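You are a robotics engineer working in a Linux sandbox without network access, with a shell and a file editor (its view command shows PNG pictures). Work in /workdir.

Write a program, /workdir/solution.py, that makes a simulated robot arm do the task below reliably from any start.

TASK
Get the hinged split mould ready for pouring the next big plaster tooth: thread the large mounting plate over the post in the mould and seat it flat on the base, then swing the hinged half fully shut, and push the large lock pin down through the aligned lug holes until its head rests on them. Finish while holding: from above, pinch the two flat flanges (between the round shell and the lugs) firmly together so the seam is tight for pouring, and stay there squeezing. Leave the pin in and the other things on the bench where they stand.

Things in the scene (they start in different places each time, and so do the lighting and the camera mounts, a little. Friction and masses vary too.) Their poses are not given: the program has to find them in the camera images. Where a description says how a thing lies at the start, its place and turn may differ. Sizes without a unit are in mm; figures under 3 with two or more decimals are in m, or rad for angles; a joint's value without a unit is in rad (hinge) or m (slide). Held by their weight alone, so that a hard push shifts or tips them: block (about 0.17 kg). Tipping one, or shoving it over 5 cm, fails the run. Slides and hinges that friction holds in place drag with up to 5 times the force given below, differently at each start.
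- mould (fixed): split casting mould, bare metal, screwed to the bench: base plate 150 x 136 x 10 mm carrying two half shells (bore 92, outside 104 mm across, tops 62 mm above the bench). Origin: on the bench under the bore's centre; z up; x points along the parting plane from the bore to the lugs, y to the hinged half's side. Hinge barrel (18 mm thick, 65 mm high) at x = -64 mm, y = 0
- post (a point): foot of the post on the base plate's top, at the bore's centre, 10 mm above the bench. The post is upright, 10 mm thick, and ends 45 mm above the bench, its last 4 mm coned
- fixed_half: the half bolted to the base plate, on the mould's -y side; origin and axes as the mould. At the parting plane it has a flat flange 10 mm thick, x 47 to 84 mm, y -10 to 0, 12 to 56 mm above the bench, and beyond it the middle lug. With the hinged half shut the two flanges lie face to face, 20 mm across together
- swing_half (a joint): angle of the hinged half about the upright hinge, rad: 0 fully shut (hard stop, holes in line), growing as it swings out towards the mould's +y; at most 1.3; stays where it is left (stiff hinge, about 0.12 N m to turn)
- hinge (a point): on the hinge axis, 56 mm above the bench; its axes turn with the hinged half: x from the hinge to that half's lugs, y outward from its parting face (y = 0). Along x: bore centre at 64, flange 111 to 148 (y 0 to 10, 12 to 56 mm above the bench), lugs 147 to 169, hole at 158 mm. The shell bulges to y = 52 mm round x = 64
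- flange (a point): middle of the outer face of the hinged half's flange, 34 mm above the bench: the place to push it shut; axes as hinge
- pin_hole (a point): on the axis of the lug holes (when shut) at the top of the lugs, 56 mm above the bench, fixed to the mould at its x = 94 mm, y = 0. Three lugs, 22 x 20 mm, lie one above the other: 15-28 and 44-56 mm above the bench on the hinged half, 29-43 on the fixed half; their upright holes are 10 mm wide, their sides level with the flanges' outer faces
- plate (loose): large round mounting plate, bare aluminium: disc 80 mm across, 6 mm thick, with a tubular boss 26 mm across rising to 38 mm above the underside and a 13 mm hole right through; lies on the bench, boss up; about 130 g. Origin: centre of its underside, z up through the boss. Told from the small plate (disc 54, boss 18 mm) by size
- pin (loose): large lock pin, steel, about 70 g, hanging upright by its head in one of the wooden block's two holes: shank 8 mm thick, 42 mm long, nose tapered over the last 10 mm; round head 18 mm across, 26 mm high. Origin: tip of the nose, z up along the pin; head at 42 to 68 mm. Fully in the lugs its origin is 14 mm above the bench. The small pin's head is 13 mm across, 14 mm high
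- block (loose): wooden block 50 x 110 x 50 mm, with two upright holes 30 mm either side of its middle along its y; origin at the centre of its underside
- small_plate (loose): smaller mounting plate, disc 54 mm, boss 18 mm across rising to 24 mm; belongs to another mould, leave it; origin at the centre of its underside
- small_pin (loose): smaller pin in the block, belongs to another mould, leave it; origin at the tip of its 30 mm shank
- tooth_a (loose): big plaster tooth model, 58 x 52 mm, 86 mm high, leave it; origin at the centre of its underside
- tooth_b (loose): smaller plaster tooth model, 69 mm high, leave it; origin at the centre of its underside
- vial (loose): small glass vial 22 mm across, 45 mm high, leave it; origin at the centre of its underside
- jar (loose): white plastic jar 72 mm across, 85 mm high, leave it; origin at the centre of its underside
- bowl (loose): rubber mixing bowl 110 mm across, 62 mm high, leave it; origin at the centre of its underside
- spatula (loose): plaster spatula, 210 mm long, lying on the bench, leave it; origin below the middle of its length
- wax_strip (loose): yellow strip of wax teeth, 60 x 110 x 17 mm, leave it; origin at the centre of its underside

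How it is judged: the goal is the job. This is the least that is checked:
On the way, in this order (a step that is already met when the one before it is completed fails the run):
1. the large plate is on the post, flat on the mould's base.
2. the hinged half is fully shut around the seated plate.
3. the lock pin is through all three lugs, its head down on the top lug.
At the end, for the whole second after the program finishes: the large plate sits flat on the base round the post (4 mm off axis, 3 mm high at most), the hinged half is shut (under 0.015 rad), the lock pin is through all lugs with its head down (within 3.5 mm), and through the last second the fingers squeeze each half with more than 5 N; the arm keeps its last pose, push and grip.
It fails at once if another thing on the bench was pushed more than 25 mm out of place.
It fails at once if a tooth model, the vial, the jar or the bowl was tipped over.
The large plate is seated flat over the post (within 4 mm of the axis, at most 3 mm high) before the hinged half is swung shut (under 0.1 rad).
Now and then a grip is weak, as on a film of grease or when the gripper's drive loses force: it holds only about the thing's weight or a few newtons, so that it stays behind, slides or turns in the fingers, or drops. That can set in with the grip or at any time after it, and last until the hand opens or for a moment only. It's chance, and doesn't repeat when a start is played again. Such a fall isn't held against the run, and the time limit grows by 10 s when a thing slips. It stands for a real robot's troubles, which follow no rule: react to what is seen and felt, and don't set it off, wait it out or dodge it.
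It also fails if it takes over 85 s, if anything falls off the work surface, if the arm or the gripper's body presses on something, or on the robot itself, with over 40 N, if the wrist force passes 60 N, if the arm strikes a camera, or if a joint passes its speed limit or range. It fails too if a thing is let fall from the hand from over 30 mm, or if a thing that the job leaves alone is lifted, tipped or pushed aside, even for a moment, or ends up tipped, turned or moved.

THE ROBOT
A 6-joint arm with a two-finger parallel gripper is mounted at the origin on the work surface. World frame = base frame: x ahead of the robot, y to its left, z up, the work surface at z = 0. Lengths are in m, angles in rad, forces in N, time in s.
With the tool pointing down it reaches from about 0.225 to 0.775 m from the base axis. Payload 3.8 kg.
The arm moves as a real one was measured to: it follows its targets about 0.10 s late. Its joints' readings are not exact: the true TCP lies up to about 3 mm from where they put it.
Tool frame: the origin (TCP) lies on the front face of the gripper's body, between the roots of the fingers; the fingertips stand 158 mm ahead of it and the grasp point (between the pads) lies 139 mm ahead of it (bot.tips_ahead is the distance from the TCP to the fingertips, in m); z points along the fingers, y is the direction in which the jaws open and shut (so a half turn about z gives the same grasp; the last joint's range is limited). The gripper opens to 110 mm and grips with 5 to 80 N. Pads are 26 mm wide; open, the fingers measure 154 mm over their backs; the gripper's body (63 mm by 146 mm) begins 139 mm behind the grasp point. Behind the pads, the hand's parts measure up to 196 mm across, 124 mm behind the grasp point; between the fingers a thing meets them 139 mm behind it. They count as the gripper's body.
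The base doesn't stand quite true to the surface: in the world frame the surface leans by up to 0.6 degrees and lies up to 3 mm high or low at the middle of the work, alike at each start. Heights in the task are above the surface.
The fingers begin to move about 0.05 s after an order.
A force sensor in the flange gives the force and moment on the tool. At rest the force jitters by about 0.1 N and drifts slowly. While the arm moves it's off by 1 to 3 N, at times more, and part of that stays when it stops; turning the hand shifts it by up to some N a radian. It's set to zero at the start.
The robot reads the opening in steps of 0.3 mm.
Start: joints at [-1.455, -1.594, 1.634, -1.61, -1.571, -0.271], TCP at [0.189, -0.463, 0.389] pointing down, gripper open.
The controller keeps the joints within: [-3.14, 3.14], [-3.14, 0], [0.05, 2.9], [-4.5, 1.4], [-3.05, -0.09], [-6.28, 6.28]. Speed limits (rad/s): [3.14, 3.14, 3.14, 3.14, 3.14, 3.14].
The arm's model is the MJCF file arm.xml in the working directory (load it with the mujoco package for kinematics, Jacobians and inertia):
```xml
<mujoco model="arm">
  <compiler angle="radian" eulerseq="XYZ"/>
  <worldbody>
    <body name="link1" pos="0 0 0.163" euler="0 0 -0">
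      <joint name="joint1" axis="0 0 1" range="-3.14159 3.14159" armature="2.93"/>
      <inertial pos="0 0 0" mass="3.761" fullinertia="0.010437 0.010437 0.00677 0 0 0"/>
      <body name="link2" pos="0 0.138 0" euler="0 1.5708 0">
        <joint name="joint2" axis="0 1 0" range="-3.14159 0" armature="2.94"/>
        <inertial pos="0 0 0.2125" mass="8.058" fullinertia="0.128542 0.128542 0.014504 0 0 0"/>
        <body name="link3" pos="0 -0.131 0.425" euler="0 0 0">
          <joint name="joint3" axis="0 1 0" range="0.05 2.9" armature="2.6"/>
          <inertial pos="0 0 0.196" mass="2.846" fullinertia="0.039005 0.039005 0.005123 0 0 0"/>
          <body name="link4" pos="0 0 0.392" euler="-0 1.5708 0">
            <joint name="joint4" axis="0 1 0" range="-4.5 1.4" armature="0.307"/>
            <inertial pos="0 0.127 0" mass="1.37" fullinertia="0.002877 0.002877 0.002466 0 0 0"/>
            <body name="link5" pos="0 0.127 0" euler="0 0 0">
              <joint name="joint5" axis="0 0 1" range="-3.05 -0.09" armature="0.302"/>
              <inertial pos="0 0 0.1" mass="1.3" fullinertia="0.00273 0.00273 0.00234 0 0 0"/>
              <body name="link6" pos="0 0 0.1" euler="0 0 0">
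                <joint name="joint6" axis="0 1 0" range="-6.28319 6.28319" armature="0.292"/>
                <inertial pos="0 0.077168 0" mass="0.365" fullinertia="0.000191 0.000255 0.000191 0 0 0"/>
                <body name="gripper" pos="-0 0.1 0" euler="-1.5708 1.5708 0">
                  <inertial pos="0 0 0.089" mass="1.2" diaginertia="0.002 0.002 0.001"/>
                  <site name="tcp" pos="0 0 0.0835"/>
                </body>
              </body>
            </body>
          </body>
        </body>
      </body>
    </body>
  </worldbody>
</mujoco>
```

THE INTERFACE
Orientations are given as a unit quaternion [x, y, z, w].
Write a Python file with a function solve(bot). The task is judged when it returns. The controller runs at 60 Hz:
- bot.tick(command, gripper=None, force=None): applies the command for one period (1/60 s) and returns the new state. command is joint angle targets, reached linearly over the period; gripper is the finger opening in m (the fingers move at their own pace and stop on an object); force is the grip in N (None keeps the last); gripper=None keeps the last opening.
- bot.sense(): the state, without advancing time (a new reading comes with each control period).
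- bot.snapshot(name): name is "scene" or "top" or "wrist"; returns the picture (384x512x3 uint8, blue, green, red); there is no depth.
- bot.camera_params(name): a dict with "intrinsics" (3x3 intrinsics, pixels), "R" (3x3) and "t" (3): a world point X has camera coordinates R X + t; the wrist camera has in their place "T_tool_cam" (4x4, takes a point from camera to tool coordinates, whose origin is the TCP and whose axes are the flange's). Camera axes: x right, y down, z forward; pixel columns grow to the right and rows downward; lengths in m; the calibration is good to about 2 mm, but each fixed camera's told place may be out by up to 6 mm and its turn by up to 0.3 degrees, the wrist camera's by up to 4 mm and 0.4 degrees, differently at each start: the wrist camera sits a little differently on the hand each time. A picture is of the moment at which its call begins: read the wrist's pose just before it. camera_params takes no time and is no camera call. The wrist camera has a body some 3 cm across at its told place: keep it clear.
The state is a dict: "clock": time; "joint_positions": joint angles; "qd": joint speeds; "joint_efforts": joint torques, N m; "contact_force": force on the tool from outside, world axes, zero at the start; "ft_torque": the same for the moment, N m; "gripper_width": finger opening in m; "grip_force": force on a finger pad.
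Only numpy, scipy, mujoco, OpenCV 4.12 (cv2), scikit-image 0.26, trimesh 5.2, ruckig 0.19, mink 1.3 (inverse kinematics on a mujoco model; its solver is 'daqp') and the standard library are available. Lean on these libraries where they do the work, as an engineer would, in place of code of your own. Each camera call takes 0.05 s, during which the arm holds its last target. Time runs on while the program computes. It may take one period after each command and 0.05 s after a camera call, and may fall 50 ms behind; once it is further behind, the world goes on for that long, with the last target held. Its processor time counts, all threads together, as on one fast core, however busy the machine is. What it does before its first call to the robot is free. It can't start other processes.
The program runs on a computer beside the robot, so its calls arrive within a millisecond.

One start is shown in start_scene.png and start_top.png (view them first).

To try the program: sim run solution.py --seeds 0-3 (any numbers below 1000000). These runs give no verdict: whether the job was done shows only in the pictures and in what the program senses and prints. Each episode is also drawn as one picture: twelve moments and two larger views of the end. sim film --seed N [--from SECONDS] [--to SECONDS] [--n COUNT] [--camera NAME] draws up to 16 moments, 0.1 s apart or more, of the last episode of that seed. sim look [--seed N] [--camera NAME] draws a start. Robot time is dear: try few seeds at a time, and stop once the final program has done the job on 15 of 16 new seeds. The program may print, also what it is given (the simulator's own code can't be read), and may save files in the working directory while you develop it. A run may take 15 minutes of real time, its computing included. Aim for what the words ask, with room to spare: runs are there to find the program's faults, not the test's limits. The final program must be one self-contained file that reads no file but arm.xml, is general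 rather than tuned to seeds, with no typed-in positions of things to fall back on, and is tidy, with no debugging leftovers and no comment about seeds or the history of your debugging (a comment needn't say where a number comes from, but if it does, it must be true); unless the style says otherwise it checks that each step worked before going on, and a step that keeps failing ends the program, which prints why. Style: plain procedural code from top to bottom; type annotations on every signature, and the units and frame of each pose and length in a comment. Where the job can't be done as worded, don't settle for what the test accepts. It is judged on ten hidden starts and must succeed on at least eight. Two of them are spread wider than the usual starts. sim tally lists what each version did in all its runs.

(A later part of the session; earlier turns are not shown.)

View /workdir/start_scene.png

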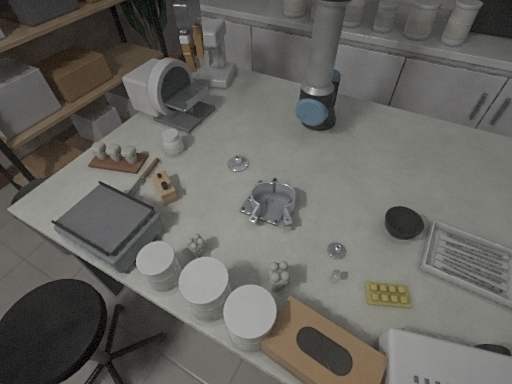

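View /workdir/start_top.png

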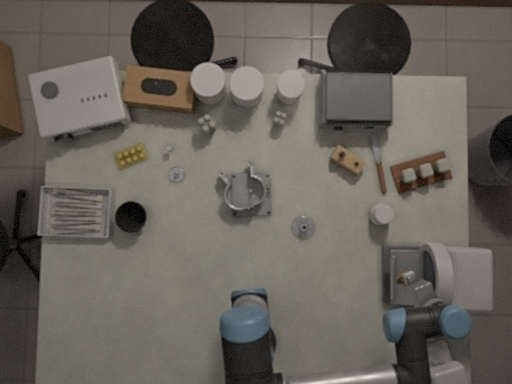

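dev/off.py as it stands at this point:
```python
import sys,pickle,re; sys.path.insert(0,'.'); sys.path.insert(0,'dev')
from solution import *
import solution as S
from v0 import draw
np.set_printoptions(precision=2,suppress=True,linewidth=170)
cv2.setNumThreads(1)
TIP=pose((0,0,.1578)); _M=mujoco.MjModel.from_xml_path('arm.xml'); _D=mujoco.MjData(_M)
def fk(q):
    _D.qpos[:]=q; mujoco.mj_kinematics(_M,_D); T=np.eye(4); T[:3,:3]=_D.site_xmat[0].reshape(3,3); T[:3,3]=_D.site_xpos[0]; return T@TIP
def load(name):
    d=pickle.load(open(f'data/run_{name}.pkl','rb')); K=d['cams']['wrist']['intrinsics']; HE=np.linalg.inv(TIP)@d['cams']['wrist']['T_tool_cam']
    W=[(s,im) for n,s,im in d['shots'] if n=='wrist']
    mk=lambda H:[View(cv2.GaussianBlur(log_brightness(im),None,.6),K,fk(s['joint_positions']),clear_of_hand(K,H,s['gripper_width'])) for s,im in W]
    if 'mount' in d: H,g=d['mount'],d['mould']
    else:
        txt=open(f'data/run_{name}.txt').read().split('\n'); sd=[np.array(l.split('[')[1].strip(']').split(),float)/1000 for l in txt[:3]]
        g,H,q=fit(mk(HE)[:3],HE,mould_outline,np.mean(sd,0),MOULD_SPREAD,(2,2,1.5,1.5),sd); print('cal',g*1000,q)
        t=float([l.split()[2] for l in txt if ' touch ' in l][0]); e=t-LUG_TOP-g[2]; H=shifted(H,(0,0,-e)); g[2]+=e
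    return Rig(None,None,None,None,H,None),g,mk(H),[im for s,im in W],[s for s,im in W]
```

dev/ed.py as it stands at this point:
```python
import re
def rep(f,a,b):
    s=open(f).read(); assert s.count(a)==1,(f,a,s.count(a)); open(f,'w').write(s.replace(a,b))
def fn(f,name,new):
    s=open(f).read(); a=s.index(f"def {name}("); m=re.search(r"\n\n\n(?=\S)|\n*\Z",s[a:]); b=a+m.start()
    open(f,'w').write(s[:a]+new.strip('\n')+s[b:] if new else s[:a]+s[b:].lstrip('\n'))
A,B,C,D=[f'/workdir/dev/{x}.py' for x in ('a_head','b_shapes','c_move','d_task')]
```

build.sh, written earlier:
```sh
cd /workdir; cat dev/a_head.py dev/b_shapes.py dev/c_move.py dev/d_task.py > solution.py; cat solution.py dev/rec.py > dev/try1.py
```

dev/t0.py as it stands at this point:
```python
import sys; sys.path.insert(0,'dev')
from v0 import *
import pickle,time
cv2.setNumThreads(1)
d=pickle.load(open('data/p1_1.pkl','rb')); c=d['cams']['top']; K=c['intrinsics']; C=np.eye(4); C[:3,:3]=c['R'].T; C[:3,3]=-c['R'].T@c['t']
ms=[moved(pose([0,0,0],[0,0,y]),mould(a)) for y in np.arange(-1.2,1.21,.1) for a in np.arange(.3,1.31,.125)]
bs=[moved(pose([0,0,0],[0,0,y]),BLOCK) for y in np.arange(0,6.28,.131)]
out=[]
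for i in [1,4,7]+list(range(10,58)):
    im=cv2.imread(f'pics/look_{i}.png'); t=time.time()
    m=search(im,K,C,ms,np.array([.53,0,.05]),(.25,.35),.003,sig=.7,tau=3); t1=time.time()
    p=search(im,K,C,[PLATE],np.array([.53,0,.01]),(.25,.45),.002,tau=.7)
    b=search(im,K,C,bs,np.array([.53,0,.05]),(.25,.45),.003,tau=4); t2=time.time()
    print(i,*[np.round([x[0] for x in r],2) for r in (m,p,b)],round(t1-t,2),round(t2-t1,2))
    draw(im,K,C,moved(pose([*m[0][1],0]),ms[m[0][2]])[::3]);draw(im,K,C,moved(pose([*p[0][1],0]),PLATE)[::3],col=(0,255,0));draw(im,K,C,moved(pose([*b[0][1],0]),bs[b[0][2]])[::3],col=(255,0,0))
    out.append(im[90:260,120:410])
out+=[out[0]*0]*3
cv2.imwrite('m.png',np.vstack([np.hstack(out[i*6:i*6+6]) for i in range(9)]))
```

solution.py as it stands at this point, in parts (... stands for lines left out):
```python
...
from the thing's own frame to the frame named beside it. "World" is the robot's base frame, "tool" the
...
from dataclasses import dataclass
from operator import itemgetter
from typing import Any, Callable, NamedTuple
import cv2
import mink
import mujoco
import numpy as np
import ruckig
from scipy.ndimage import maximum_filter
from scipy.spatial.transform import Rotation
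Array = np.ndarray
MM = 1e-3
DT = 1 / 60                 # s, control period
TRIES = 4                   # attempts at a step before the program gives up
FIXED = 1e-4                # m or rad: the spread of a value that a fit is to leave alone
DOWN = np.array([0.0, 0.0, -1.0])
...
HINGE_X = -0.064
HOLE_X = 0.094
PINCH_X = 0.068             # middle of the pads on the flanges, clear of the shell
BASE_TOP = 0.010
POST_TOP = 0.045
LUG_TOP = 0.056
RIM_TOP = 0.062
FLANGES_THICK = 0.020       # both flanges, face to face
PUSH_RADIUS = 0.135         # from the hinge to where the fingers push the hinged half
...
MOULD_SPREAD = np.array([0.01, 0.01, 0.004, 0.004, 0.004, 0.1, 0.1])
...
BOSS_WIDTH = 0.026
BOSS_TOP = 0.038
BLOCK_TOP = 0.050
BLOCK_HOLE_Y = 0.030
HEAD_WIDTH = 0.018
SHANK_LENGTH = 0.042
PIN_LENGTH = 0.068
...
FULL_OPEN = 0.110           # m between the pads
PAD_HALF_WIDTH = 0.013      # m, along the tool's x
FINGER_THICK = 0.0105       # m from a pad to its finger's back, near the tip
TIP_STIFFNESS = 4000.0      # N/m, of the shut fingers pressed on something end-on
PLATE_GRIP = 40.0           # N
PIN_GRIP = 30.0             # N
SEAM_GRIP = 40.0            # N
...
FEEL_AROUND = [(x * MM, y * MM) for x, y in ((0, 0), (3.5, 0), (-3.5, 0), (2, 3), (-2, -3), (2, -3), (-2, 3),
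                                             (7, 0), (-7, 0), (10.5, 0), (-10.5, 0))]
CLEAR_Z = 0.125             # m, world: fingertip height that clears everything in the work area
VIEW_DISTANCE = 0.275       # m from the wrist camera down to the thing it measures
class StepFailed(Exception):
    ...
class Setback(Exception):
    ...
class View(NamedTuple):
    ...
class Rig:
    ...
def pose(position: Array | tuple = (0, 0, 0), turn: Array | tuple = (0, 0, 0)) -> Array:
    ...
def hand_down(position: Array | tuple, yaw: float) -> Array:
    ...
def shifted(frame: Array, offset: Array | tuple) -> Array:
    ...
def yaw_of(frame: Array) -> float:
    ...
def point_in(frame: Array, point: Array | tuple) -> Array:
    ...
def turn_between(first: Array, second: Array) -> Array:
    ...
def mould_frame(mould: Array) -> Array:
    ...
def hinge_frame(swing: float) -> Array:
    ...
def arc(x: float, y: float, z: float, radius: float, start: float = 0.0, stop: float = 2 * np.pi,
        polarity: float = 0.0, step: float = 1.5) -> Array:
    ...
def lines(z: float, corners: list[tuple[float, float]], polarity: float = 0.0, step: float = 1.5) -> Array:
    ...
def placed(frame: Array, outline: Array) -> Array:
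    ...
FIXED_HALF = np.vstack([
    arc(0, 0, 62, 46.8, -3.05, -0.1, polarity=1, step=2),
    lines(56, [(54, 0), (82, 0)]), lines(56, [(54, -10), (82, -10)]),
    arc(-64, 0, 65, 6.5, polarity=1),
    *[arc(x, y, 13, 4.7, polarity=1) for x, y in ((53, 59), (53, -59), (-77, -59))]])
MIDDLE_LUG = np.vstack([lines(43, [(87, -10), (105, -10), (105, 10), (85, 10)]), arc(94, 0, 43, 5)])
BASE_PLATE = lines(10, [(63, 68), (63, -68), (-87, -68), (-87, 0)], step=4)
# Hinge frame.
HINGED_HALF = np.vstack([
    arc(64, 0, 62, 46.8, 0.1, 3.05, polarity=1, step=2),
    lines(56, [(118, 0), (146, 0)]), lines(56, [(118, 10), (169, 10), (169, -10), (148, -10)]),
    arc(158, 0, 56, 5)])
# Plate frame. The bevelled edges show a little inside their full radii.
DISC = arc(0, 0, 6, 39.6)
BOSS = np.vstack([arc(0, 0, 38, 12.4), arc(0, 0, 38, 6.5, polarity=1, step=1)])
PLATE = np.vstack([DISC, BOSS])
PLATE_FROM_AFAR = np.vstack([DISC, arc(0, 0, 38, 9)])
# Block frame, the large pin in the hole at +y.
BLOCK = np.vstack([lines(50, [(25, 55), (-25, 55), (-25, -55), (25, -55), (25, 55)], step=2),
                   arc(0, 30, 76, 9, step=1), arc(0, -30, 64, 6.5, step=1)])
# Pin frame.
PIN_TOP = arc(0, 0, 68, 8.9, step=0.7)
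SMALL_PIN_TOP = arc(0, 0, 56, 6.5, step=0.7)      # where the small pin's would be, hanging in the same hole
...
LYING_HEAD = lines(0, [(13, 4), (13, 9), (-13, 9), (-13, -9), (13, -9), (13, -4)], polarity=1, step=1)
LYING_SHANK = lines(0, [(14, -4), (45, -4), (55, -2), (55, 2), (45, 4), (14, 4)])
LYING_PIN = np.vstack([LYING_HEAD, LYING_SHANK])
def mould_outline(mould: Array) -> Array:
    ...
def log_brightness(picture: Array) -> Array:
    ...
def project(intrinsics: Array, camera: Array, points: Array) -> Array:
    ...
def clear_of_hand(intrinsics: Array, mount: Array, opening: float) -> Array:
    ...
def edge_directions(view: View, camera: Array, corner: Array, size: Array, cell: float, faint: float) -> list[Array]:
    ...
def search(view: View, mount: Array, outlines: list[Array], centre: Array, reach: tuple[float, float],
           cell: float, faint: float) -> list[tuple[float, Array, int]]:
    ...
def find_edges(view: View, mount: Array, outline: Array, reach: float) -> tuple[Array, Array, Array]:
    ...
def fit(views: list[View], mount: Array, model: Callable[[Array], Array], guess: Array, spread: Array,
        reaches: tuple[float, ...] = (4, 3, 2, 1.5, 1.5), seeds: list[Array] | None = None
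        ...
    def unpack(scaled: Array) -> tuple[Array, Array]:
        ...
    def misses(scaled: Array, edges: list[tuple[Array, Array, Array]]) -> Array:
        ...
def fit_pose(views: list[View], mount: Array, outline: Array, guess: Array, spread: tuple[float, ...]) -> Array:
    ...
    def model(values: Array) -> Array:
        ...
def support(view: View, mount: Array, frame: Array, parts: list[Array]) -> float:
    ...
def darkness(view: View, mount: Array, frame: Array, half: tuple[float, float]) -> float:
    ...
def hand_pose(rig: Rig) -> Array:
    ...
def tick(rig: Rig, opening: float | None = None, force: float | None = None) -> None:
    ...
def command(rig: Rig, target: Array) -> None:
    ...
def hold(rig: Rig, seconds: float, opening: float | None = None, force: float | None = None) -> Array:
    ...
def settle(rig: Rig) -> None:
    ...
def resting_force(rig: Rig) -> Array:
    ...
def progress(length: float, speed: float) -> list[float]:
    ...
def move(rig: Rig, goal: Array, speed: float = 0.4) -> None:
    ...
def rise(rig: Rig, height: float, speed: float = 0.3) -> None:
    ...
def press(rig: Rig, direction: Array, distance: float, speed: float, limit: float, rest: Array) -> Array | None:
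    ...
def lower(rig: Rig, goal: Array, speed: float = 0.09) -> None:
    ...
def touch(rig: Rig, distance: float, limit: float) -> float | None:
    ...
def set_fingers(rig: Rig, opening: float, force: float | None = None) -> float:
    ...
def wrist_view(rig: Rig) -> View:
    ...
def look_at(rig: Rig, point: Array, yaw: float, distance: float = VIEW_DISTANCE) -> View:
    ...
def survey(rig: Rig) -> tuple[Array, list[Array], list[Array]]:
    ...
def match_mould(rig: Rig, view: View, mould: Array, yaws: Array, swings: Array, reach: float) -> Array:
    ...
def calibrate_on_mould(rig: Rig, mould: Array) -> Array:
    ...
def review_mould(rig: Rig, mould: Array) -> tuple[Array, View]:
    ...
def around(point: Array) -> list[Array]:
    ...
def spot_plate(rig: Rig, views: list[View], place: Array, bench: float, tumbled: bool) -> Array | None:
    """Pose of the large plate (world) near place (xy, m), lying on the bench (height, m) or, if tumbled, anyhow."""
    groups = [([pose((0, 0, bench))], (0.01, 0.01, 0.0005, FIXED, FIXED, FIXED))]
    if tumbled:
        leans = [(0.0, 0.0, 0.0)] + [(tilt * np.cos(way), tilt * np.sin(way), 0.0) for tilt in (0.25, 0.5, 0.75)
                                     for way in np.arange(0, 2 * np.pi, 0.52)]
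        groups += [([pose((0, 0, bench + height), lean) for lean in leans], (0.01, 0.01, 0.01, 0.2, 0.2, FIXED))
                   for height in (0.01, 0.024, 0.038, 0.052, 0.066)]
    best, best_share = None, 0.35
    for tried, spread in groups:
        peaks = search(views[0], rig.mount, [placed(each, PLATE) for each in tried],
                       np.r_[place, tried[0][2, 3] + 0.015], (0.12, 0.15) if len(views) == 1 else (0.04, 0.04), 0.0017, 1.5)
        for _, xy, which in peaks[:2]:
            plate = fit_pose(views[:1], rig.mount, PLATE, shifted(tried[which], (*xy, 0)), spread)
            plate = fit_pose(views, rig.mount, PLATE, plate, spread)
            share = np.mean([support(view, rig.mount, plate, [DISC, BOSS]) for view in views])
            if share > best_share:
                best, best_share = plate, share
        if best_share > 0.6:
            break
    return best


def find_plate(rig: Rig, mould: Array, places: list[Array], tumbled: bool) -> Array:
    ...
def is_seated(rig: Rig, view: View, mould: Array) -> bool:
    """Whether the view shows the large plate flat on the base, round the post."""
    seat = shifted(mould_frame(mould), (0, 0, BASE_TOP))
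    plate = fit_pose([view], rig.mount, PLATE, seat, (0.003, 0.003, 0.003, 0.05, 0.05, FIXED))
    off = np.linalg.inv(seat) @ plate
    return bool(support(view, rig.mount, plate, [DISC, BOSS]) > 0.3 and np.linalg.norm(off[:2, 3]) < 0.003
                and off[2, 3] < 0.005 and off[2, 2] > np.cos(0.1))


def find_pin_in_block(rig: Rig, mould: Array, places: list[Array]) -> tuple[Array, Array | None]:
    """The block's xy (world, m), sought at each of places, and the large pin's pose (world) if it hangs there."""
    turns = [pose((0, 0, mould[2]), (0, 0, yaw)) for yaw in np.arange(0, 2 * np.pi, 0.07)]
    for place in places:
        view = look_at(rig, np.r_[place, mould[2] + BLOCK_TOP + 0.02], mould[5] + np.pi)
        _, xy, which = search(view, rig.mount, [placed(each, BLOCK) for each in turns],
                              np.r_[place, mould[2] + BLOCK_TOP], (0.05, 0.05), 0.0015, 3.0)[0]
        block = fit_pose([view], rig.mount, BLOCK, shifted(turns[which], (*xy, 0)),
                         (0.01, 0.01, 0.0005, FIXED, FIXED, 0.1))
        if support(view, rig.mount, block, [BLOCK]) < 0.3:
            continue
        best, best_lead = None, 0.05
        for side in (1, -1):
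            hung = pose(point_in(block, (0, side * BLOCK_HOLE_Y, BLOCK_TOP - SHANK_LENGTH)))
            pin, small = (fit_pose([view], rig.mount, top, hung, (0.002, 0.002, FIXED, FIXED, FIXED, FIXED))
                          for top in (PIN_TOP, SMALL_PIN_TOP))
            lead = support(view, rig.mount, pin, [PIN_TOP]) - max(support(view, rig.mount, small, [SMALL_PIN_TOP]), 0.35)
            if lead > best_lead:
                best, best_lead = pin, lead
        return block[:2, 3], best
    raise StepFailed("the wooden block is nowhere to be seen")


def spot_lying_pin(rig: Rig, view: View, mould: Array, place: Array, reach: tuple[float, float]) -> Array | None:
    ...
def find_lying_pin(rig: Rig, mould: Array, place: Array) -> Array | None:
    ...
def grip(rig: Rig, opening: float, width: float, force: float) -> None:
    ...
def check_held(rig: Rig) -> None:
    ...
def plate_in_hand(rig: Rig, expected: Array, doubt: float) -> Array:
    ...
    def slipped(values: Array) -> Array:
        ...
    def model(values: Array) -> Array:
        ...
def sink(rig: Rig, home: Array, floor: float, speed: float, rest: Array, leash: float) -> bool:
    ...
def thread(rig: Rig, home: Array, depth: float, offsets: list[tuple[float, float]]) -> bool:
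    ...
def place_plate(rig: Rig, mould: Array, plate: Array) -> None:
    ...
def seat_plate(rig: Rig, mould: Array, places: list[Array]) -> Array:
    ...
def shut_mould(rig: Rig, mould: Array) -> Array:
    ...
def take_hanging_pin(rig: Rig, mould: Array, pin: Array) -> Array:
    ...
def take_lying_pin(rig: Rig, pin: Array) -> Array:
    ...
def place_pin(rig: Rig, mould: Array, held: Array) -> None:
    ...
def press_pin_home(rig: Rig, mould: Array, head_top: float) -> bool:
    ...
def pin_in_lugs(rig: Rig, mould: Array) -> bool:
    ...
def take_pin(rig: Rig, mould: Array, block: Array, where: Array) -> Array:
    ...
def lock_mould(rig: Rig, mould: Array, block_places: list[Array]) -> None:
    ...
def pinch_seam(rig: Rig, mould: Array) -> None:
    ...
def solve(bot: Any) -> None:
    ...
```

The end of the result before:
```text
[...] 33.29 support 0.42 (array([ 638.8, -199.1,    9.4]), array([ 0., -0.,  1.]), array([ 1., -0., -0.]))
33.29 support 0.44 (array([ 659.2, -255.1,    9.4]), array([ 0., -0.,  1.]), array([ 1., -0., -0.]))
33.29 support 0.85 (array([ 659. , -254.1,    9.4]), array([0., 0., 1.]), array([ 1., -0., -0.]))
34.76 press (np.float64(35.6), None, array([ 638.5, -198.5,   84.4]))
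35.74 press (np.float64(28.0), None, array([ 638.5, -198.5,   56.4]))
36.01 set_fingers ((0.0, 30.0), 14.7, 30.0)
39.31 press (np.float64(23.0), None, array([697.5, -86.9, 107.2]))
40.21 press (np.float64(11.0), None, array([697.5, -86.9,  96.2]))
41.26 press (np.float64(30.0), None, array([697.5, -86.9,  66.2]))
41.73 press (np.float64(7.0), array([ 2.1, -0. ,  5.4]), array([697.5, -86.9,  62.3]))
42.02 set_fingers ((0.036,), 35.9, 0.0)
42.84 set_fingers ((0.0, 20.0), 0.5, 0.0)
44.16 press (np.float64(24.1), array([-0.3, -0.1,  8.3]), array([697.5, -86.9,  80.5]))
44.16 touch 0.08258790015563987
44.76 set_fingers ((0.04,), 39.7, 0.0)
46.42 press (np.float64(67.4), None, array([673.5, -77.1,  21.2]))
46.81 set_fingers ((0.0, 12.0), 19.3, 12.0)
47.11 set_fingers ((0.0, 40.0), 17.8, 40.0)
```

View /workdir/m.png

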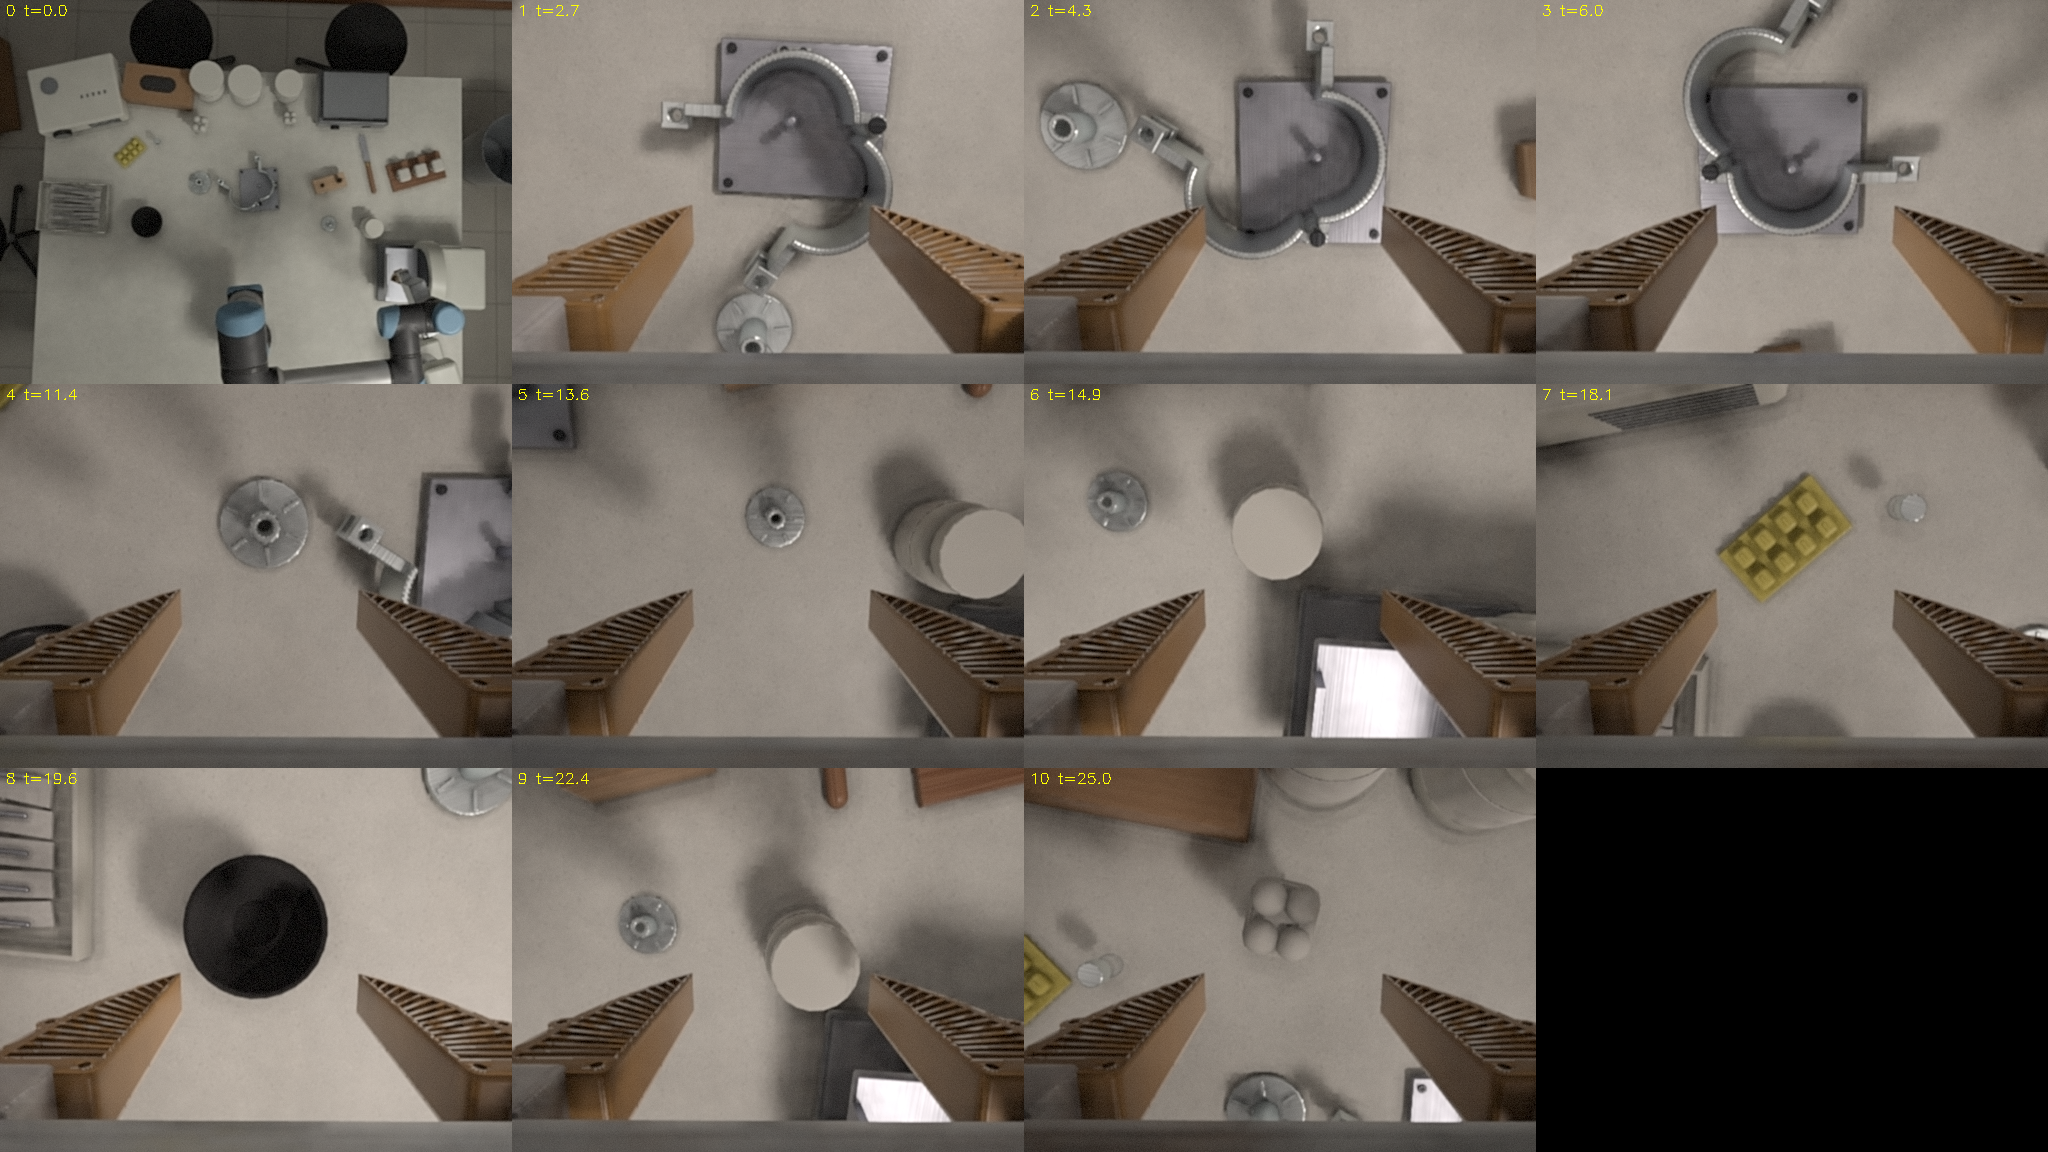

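```bash
cd /workdir; cat > dev/t8.py <<'E'
from off import *
out=[]
for name,i in (('222045967',3),('222045967',7),('222108259',4),('222102616',3),('222093277',3),('221751265',3),('221725827',3),('222045967',4)):
    rig,g,V,I,_=load(name); H=rig.mount; v=V[i]; place=(v.carrier@[-.045,0,0,1])[:2]
    for cell in (.0017,.001):
        pk=search(v,H,[placed(pose((0,0,g[2])),PLATE)],np.r_[place,g[2]+.015],(.12,.15),cell,1.5)
        p=fit_pose([v],H,PLATE,pose((*pk[0][1],g[2])),(.01,.01,.0005,FIXED,FIXED,FIXED))
        print(name,cell,round(pk[0][0],2),pk[0][1]*1000,p[:3,3]*1000,[round(support(v,H,p,[x]),2) for x in (DISC,BOSS[:51],BOSS[51:])],round(darkness(v,H,shifted(p,(0,0,.038)),(.0055,.0055))))
        if cell==.0017: P=p
    k=4; im=cv2.resize(I[i],None,fx=k,fy=k,interpolation=cv2.INTER_CUBIC); draw(im,v.intrinsics,v.carrier@H,placed(P,PLATE)[::2],k); u=project(v.intrinsics,v.carrier@H,P[None,:3,3])[0]*k
    out.append(cv2.getRectSubPix(im,(450,450),tuple(u)))
cv2.imwrite('m.png',np.vstack([np.hstack(out[:4]),np.hstack(out[4:])]))
E
python dev/t8.py
```

View /workdir/m.png

```text
222045967 0.0017 0.65 [541.69 197.13] [540.88 195.55   1.3 ] [0.65, 0.43, 0.25] 82
222045967 0.001 0.7 [538.99 193.03] [539.48 193.42   1.05] [0.75, 0.46, 0.86] 90
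222045967 0.0017 0.33 [413.14 347.54] [412.79 347.08   0.99] [0.31, 0.42, 0.25] -2
222045967 0.001 0.28 [368.04 348.04] [368.71 347.73   0.99] [0.44, 0.44, 0.26] 1
222108259 0.0017 0.54 [587.95 328.31] [587.06 327.88   0.82] [0.73, 0.54, 0.81] 106
222108259 0.001 0.64 [585.95 328.01] [587.06 327.88   0.81] [0.73, 0.54, 0.81] 106
222102616 0.0017 0.65 [ 447.41 -239.53] [ 447.6  -239.96    0.48] [0.73, 0.62, 0.74] 84
222102616 0.001 0.74 [ 448.01 -239.03] [ 447.59 -239.97    0.46] [0.72, 0.62, 0.77] 84
222093277 0.0017 0.52 [ 367.7  -287.73] [ 367.61 -286.81    0.99] [0.61, 0.63, 0.87] 98
222093277 0.001 0.62 [ 368.   -287.03] [ 367.62 -286.81    1.  ] [0.61, 0.63, 0.87] 98
cal [ 615.05   30.53   -0.9     1.22    0.33 -167.17  860.22] 0.7001886963844299
221751265 0.0017 0.59 [ 517.18 -342.03] [ 517.57 -342.67    1.24] [0.7, 0.5, 0.94] 96
221751265 0.001 0.65 [ 517.98 -342.03] [ 517.58 -342.67    1.24] [0.72, 0.5, 0.93] 96
cal [ 618.5  -103.18   -4.21   -0.17   -7.19 -571.84  863.95] 0.6923930048942566
221725827 0.0017 0.65 [637.67 292.64] [637.97 293.63   0.18] [0.79, 0.6, 0.79] 70
221725827 0.001 0.73 [637.97 293.04] [637.97 293.63   0.18] [0.79, 0.6, 0.79] 70
222045967 0.0017 0.29 [ 435.67 -382.8 ] [ 435.6  -385.09    1.05] [0.23, 0.13, 0.1] 1
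222045967 0.001 0.24 [ 396.97 -412.  ] [ 395.74 -415.58    1.06] [0.29, 0.07, 0.02] -6
```

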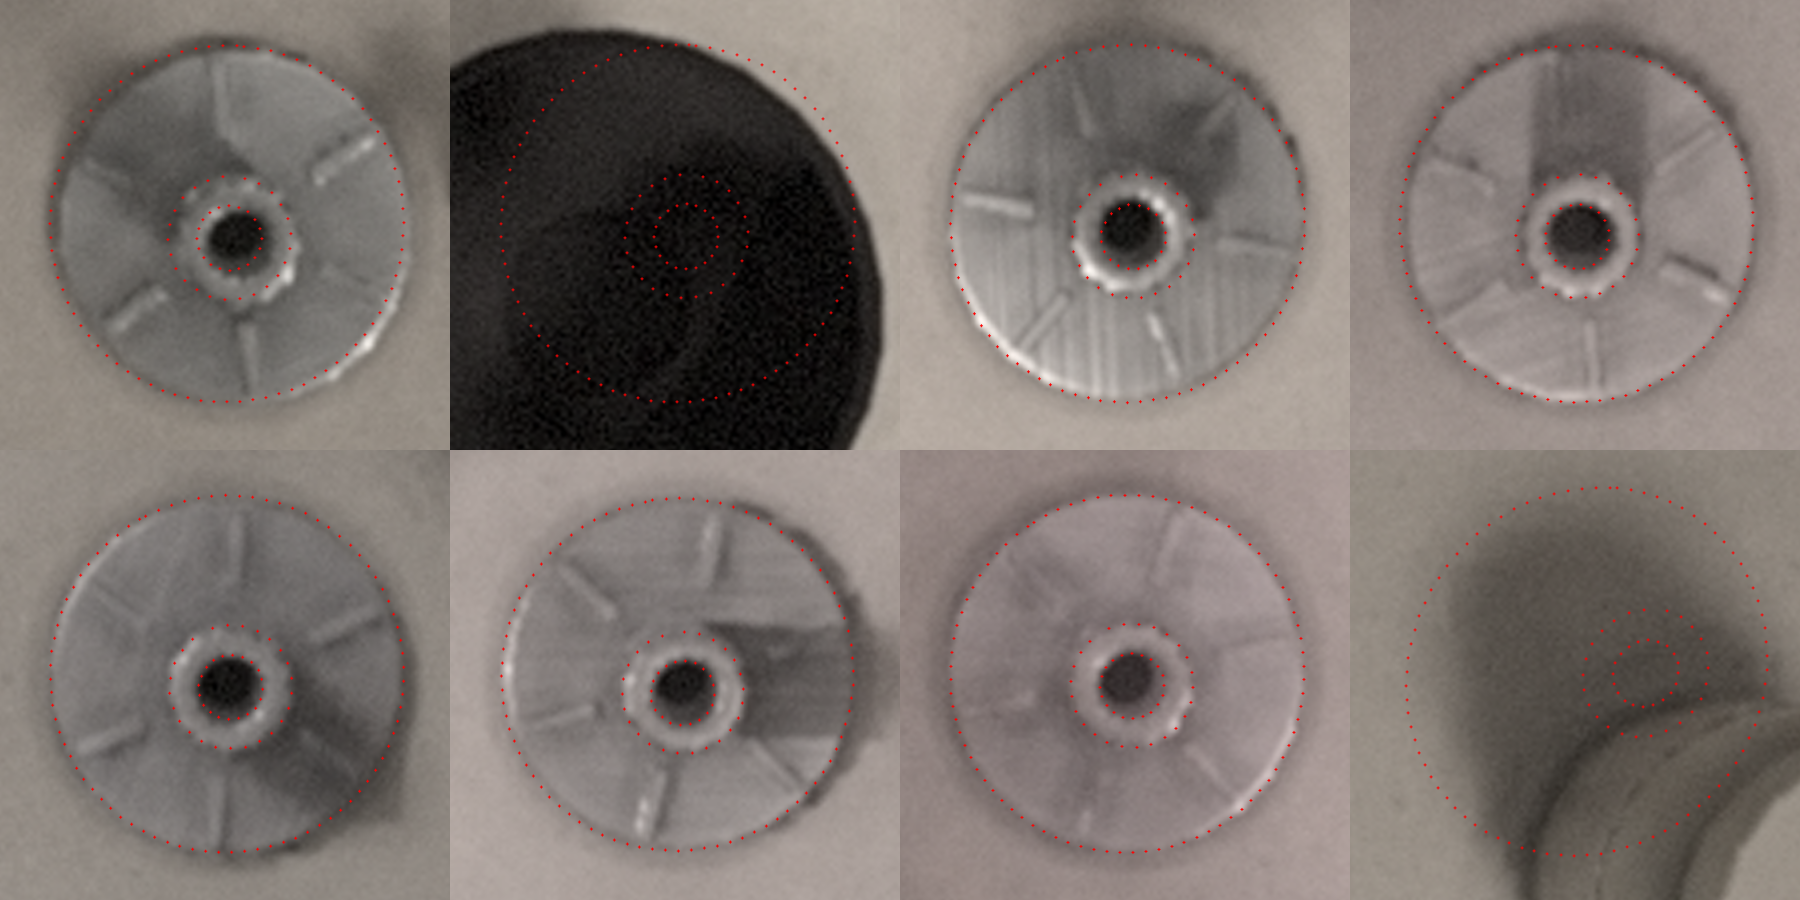

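```bash
cd /workdir; cat > dev/e3.py <<'E'
from ed import *
fn(B,'fit_pose','''
def fit_pose(views: list[View], mount: Array, outline: Array, guess: Array, spread: tuple[float, ...],
             stride: float = 0.0) -> Array:
    """Pose of a rigid outline in world, sought near the pose guess.

    spread: how far it may be from there, along (m) and about (rad) its own x, y and z. With a stride (m)
    the fit also starts from that far to each side, lest it catch on a shadow or a bevel.
    """
    def model(values: Array) -> Array:
        return placed(guess @ pose(values[:3], values[3:]), outline)

    starts = [(0, 0), (1, 1), (1, -1), (-1, 1), (-1, -1)] if stride else [(0, 0)]
    fits = [fit(views, mount, model, np.r_[stride * np.array(start), np.zeros(4)], np.array(spread)) for start in starts]
    values = max(fits, key=itemgetter(2))[0]
    return guess @ pose(values[:3], values[3:])
''')
rep(B,"arc(0, 0, 38, 6.5, polarity=1, step=1)","arc(0, 0, 38, 6.5, polarity=1, step=0.7)")
rep(D,"shifted(tried[which], (*xy, 0)), spread)\n","shifted(tried[which], (*xy, 0)), spread, 0.002)\n")
rep(D,"best, best_share = None, 0.35","best, best_share = None, 0.42")
rep(D,"(0.04, 0.04), 0.0017, 1.5)","(0.04, 0.04), 0.0013, 1.5)")
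rep(D,"seat, (0.003, 0.003, 0.003, 0.05, 0.05, FIXED))","seat, (0.003, 0.003, 0.003, 0.05, 0.05, FIXED), 0.001)")
rep(D,"(0.01, 0.01, 0.0005, FIXED, FIXED, 0.1))","(0.01, 0.01, 0.0005, FIXED, FIXED, 0.1), 0.0015)")
E
(cd dev; python e3.py); sh dev/build.sh
cat > dev/t9.py <<'E'
from off import *
d=pickle.load(open('data/p1_1.pkl','rb')); c=d['cams']['top']; K=c['intrinsics']; C=np.eye(4); C[:3,:3]=c['R'].T; C[:3,3]=-c['R'].T@c['t']
class Bot:
    def camera_params(s,n): return c
    def snapshot(s,n): return im
out=[]
for i in [1,4,7]+list(range(10,58)):
    im=cv2.imread(f'pics/look_{i}.png'); rig=Rig(Bot(),None,None,None,None,None)
    m,_,b=survey(rig); v=View(log_brightness(im),K,np.eye(4),np.ones((384,512),np.float32))
    P=[p for p in search(v,C,[PLATE_FROM_AFAR],np.array([.53,0,.01]),(.2,.47),.002,.5) if np.linalg.norm(p[1]-b[0])>.06 and np.linalg.norm(p[1]-m[:2])>.1]
    dk=[max(darkness(v,C,pose((p[1][0]+x,p[1][1]+y,.03)),(.007,.007)) for x in (-.004,0,.004) for y in (-.004,0,.004)) for p in P]
    col=[im[tuple(np.round(project(K,C,np.r_[p[1]+[.02,0],0][None])[0][::-1]).astype(int))].astype(int) for p in P]
    sc=[p[0]+.015*min(k,12) for p,k in zip(P,dk)]; o=np.argsort(sc)[::-1]
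    print(i,[(round(P[j][0],2),round(dk[j])) for j in o[:4]])
    draw(im,K,C,mould_outline(m)[::4]); draw(im,K,C,placed(pose((*b[0],0)),PIN_TOP)[::4],col=(255,0,0))
    for j,cl in zip(o,((0,255,0),(255,0,255))): draw(im,K,C,placed(pose((*P[j][1],0)),DISC)[::5],col=cl)
    out.append(im[90:260,120:410])
out+=[out[0]*0]*3
cv2.imwrite('m.png',np.vstack([np.hstack(out[i*6:i*6+6]) for i in range(9)]))
E
python dev/t9.py
```

View /workdir/m.png

```text
1 [(0.7, 40), (0.51, 7), (0.44, 23), (0.53, 3)]
4 [(0.8, 21), (0.54, 8), (0.45, 12), (0.51, 5)]
7 [(0.67, 45), (0.44, 14), (0.51, 3), (0.42, 9)]
10 [(0.57, 29), (0.46, 14), (0.47, 10), (0.41, 25)]
11 [(0.58, 55), (0.54, 13), (0.65, 0), (0.5, 5)]
12 [(0.67, 30), (0.5, 21), (0.52, 5), (0.49, 6)]
13 [(0.62, 34), (0.48, 18), (0.51, 7), (0.41, 11)]
14 [(0.64, 35), (0.58, 12), (0.46, 12), (0.58, 0)]
15 [(0.67, 38), (0.51, 13), (0.45, 16), (0.59, 0)]
16 [(0.73, 35), (0.48, 7), (0.41, 17), (0.4, 22)]
17 [(0.86, 31), (0.51, 13), (0.51, 7), (0.33, 18)]
18 [(0.85, 37), (0.51, 9), (0.48, 9), (0.42, 20)]
19 [(0.93, 45), (0.55, 12), (0.51, 10), (0.54, 7)]
20 [(0.67, 38), (0.49, 11), (0.49, 9), (0.35, 15)]
21 [(0.65, 36), (0.54, 10), (0.41, 8), (0.36, 10)]
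22 [(0.83, 49), (0.5, 7), (0.38, 12), (0.38, 4)]
23 [(0.66, 35), (0.47, 10), (0.53, 2), (0.37, 19)]
24 [(0.64, 27), (0.51, 18), (0.56, 0), (0.49, 4)]
25 [(0.89, 51), (0.57, 1), (0.48, 5), (0.5, 3)]
26 [(0.57, 28), (0.47, 7), (0.53, 1), (0.48, 2)]
27 [(0.53, 38), (0.46, 12), (0.47, 5), (0.46, 1)]
28 [(0.77, 41), (0.52, 7), (0.52, 5), (0.45, 8)]
29 [(0.74, 48), (0.5, 15), (0.49, 9), (0.55, 1)]
30 [(0.93, 45), (0.5, 12), (0.51, 11), (0.5, 10)]
31 [(0.65, 34), (0.42, 11), (0.34, 17), (0.46, 1)]
32 [(0.57, 34), (0.47, 10), (0.4, 10), (0.47, 4)]
33 [(0.83, 34), (0.51, 9), (0.48, 4), (0.38, 7)]
34 [(0.52, 38), (0.5, 17), (0.47, 14), (0.51, 6)]
35 [(0.62, 44), (0.55, 11), (0.52, 21), (0.42, 12)]
36 [(0.53, 31), (0.47, 16), (0.47, 11), (0.47, 5)]
37 [(0.49, 45), (0.47, 7), (0.37, 14), (0.46, 6)]
38 [(0.91, 55), (0.6, 1), (0.51, 6), (0.48, 7)]
39 [(0.69, 53), (0.49, 12), (0.53, 6), (0.53, 3)]
40 [(0.62, 38), (0.51, 8), (0.37, 13), (0.44, 5)]
41 [(0.62, 27), (0.51, 2), (0.44, 1), (0.37, 4)]
42 [(0.59, 36), (0.48, 9), (0.46, 9), (0.41, 10)]
43 [(0.78, 45), (0.51, 12), (0.48, 10), (0.47, 6)]
44 [(0.79, 23), (0.5, 21), (0.42, 15), (0.4, 11)]
45 [(0.67, 38), (0.5, 14), (0.44, 13), (0.49, 7)]
46 [(0.62, 35), (0.49, 8), (0.59, 0), (0.38, 19)]
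47 [(0.85, 38), (0.44, 13), (0.59, 0), (0.37, 11)]
48 [(0.56, 29), (0.57, 1), (0.39, 13), (0.47, 6)]
49 [(0.54, 36), (0.5, 8), (0.54, 0), (0.57, -2)]
50 [(0.79, 42), (0.52, 12), (0.62, 0), (0.5, 1)]
51 [(0.57, 14), (0.51, 38), (0.51, 17), (0.54, 10)]
52 [(0.61, 29), (0.46, 19), (0.52, 8), (0.52, 2)]
53 [(0.54, 11), (0.46, 38), (0.56, 2), (0.38, 16)]
54 [(0.63, 39), (0.52, 17), (0.49, 14), (0.48, 10)]
55 [(0.57, 30), (0.48, 22), (0.56, 2), (0.54, 1)]
56 [(0.51, 55), (0.5, 21), (0.48, 10), (0.54, 2)]
57 [(0.7, 33), (0.53, 15), (0.46, 21), (0.51, 5)]
```

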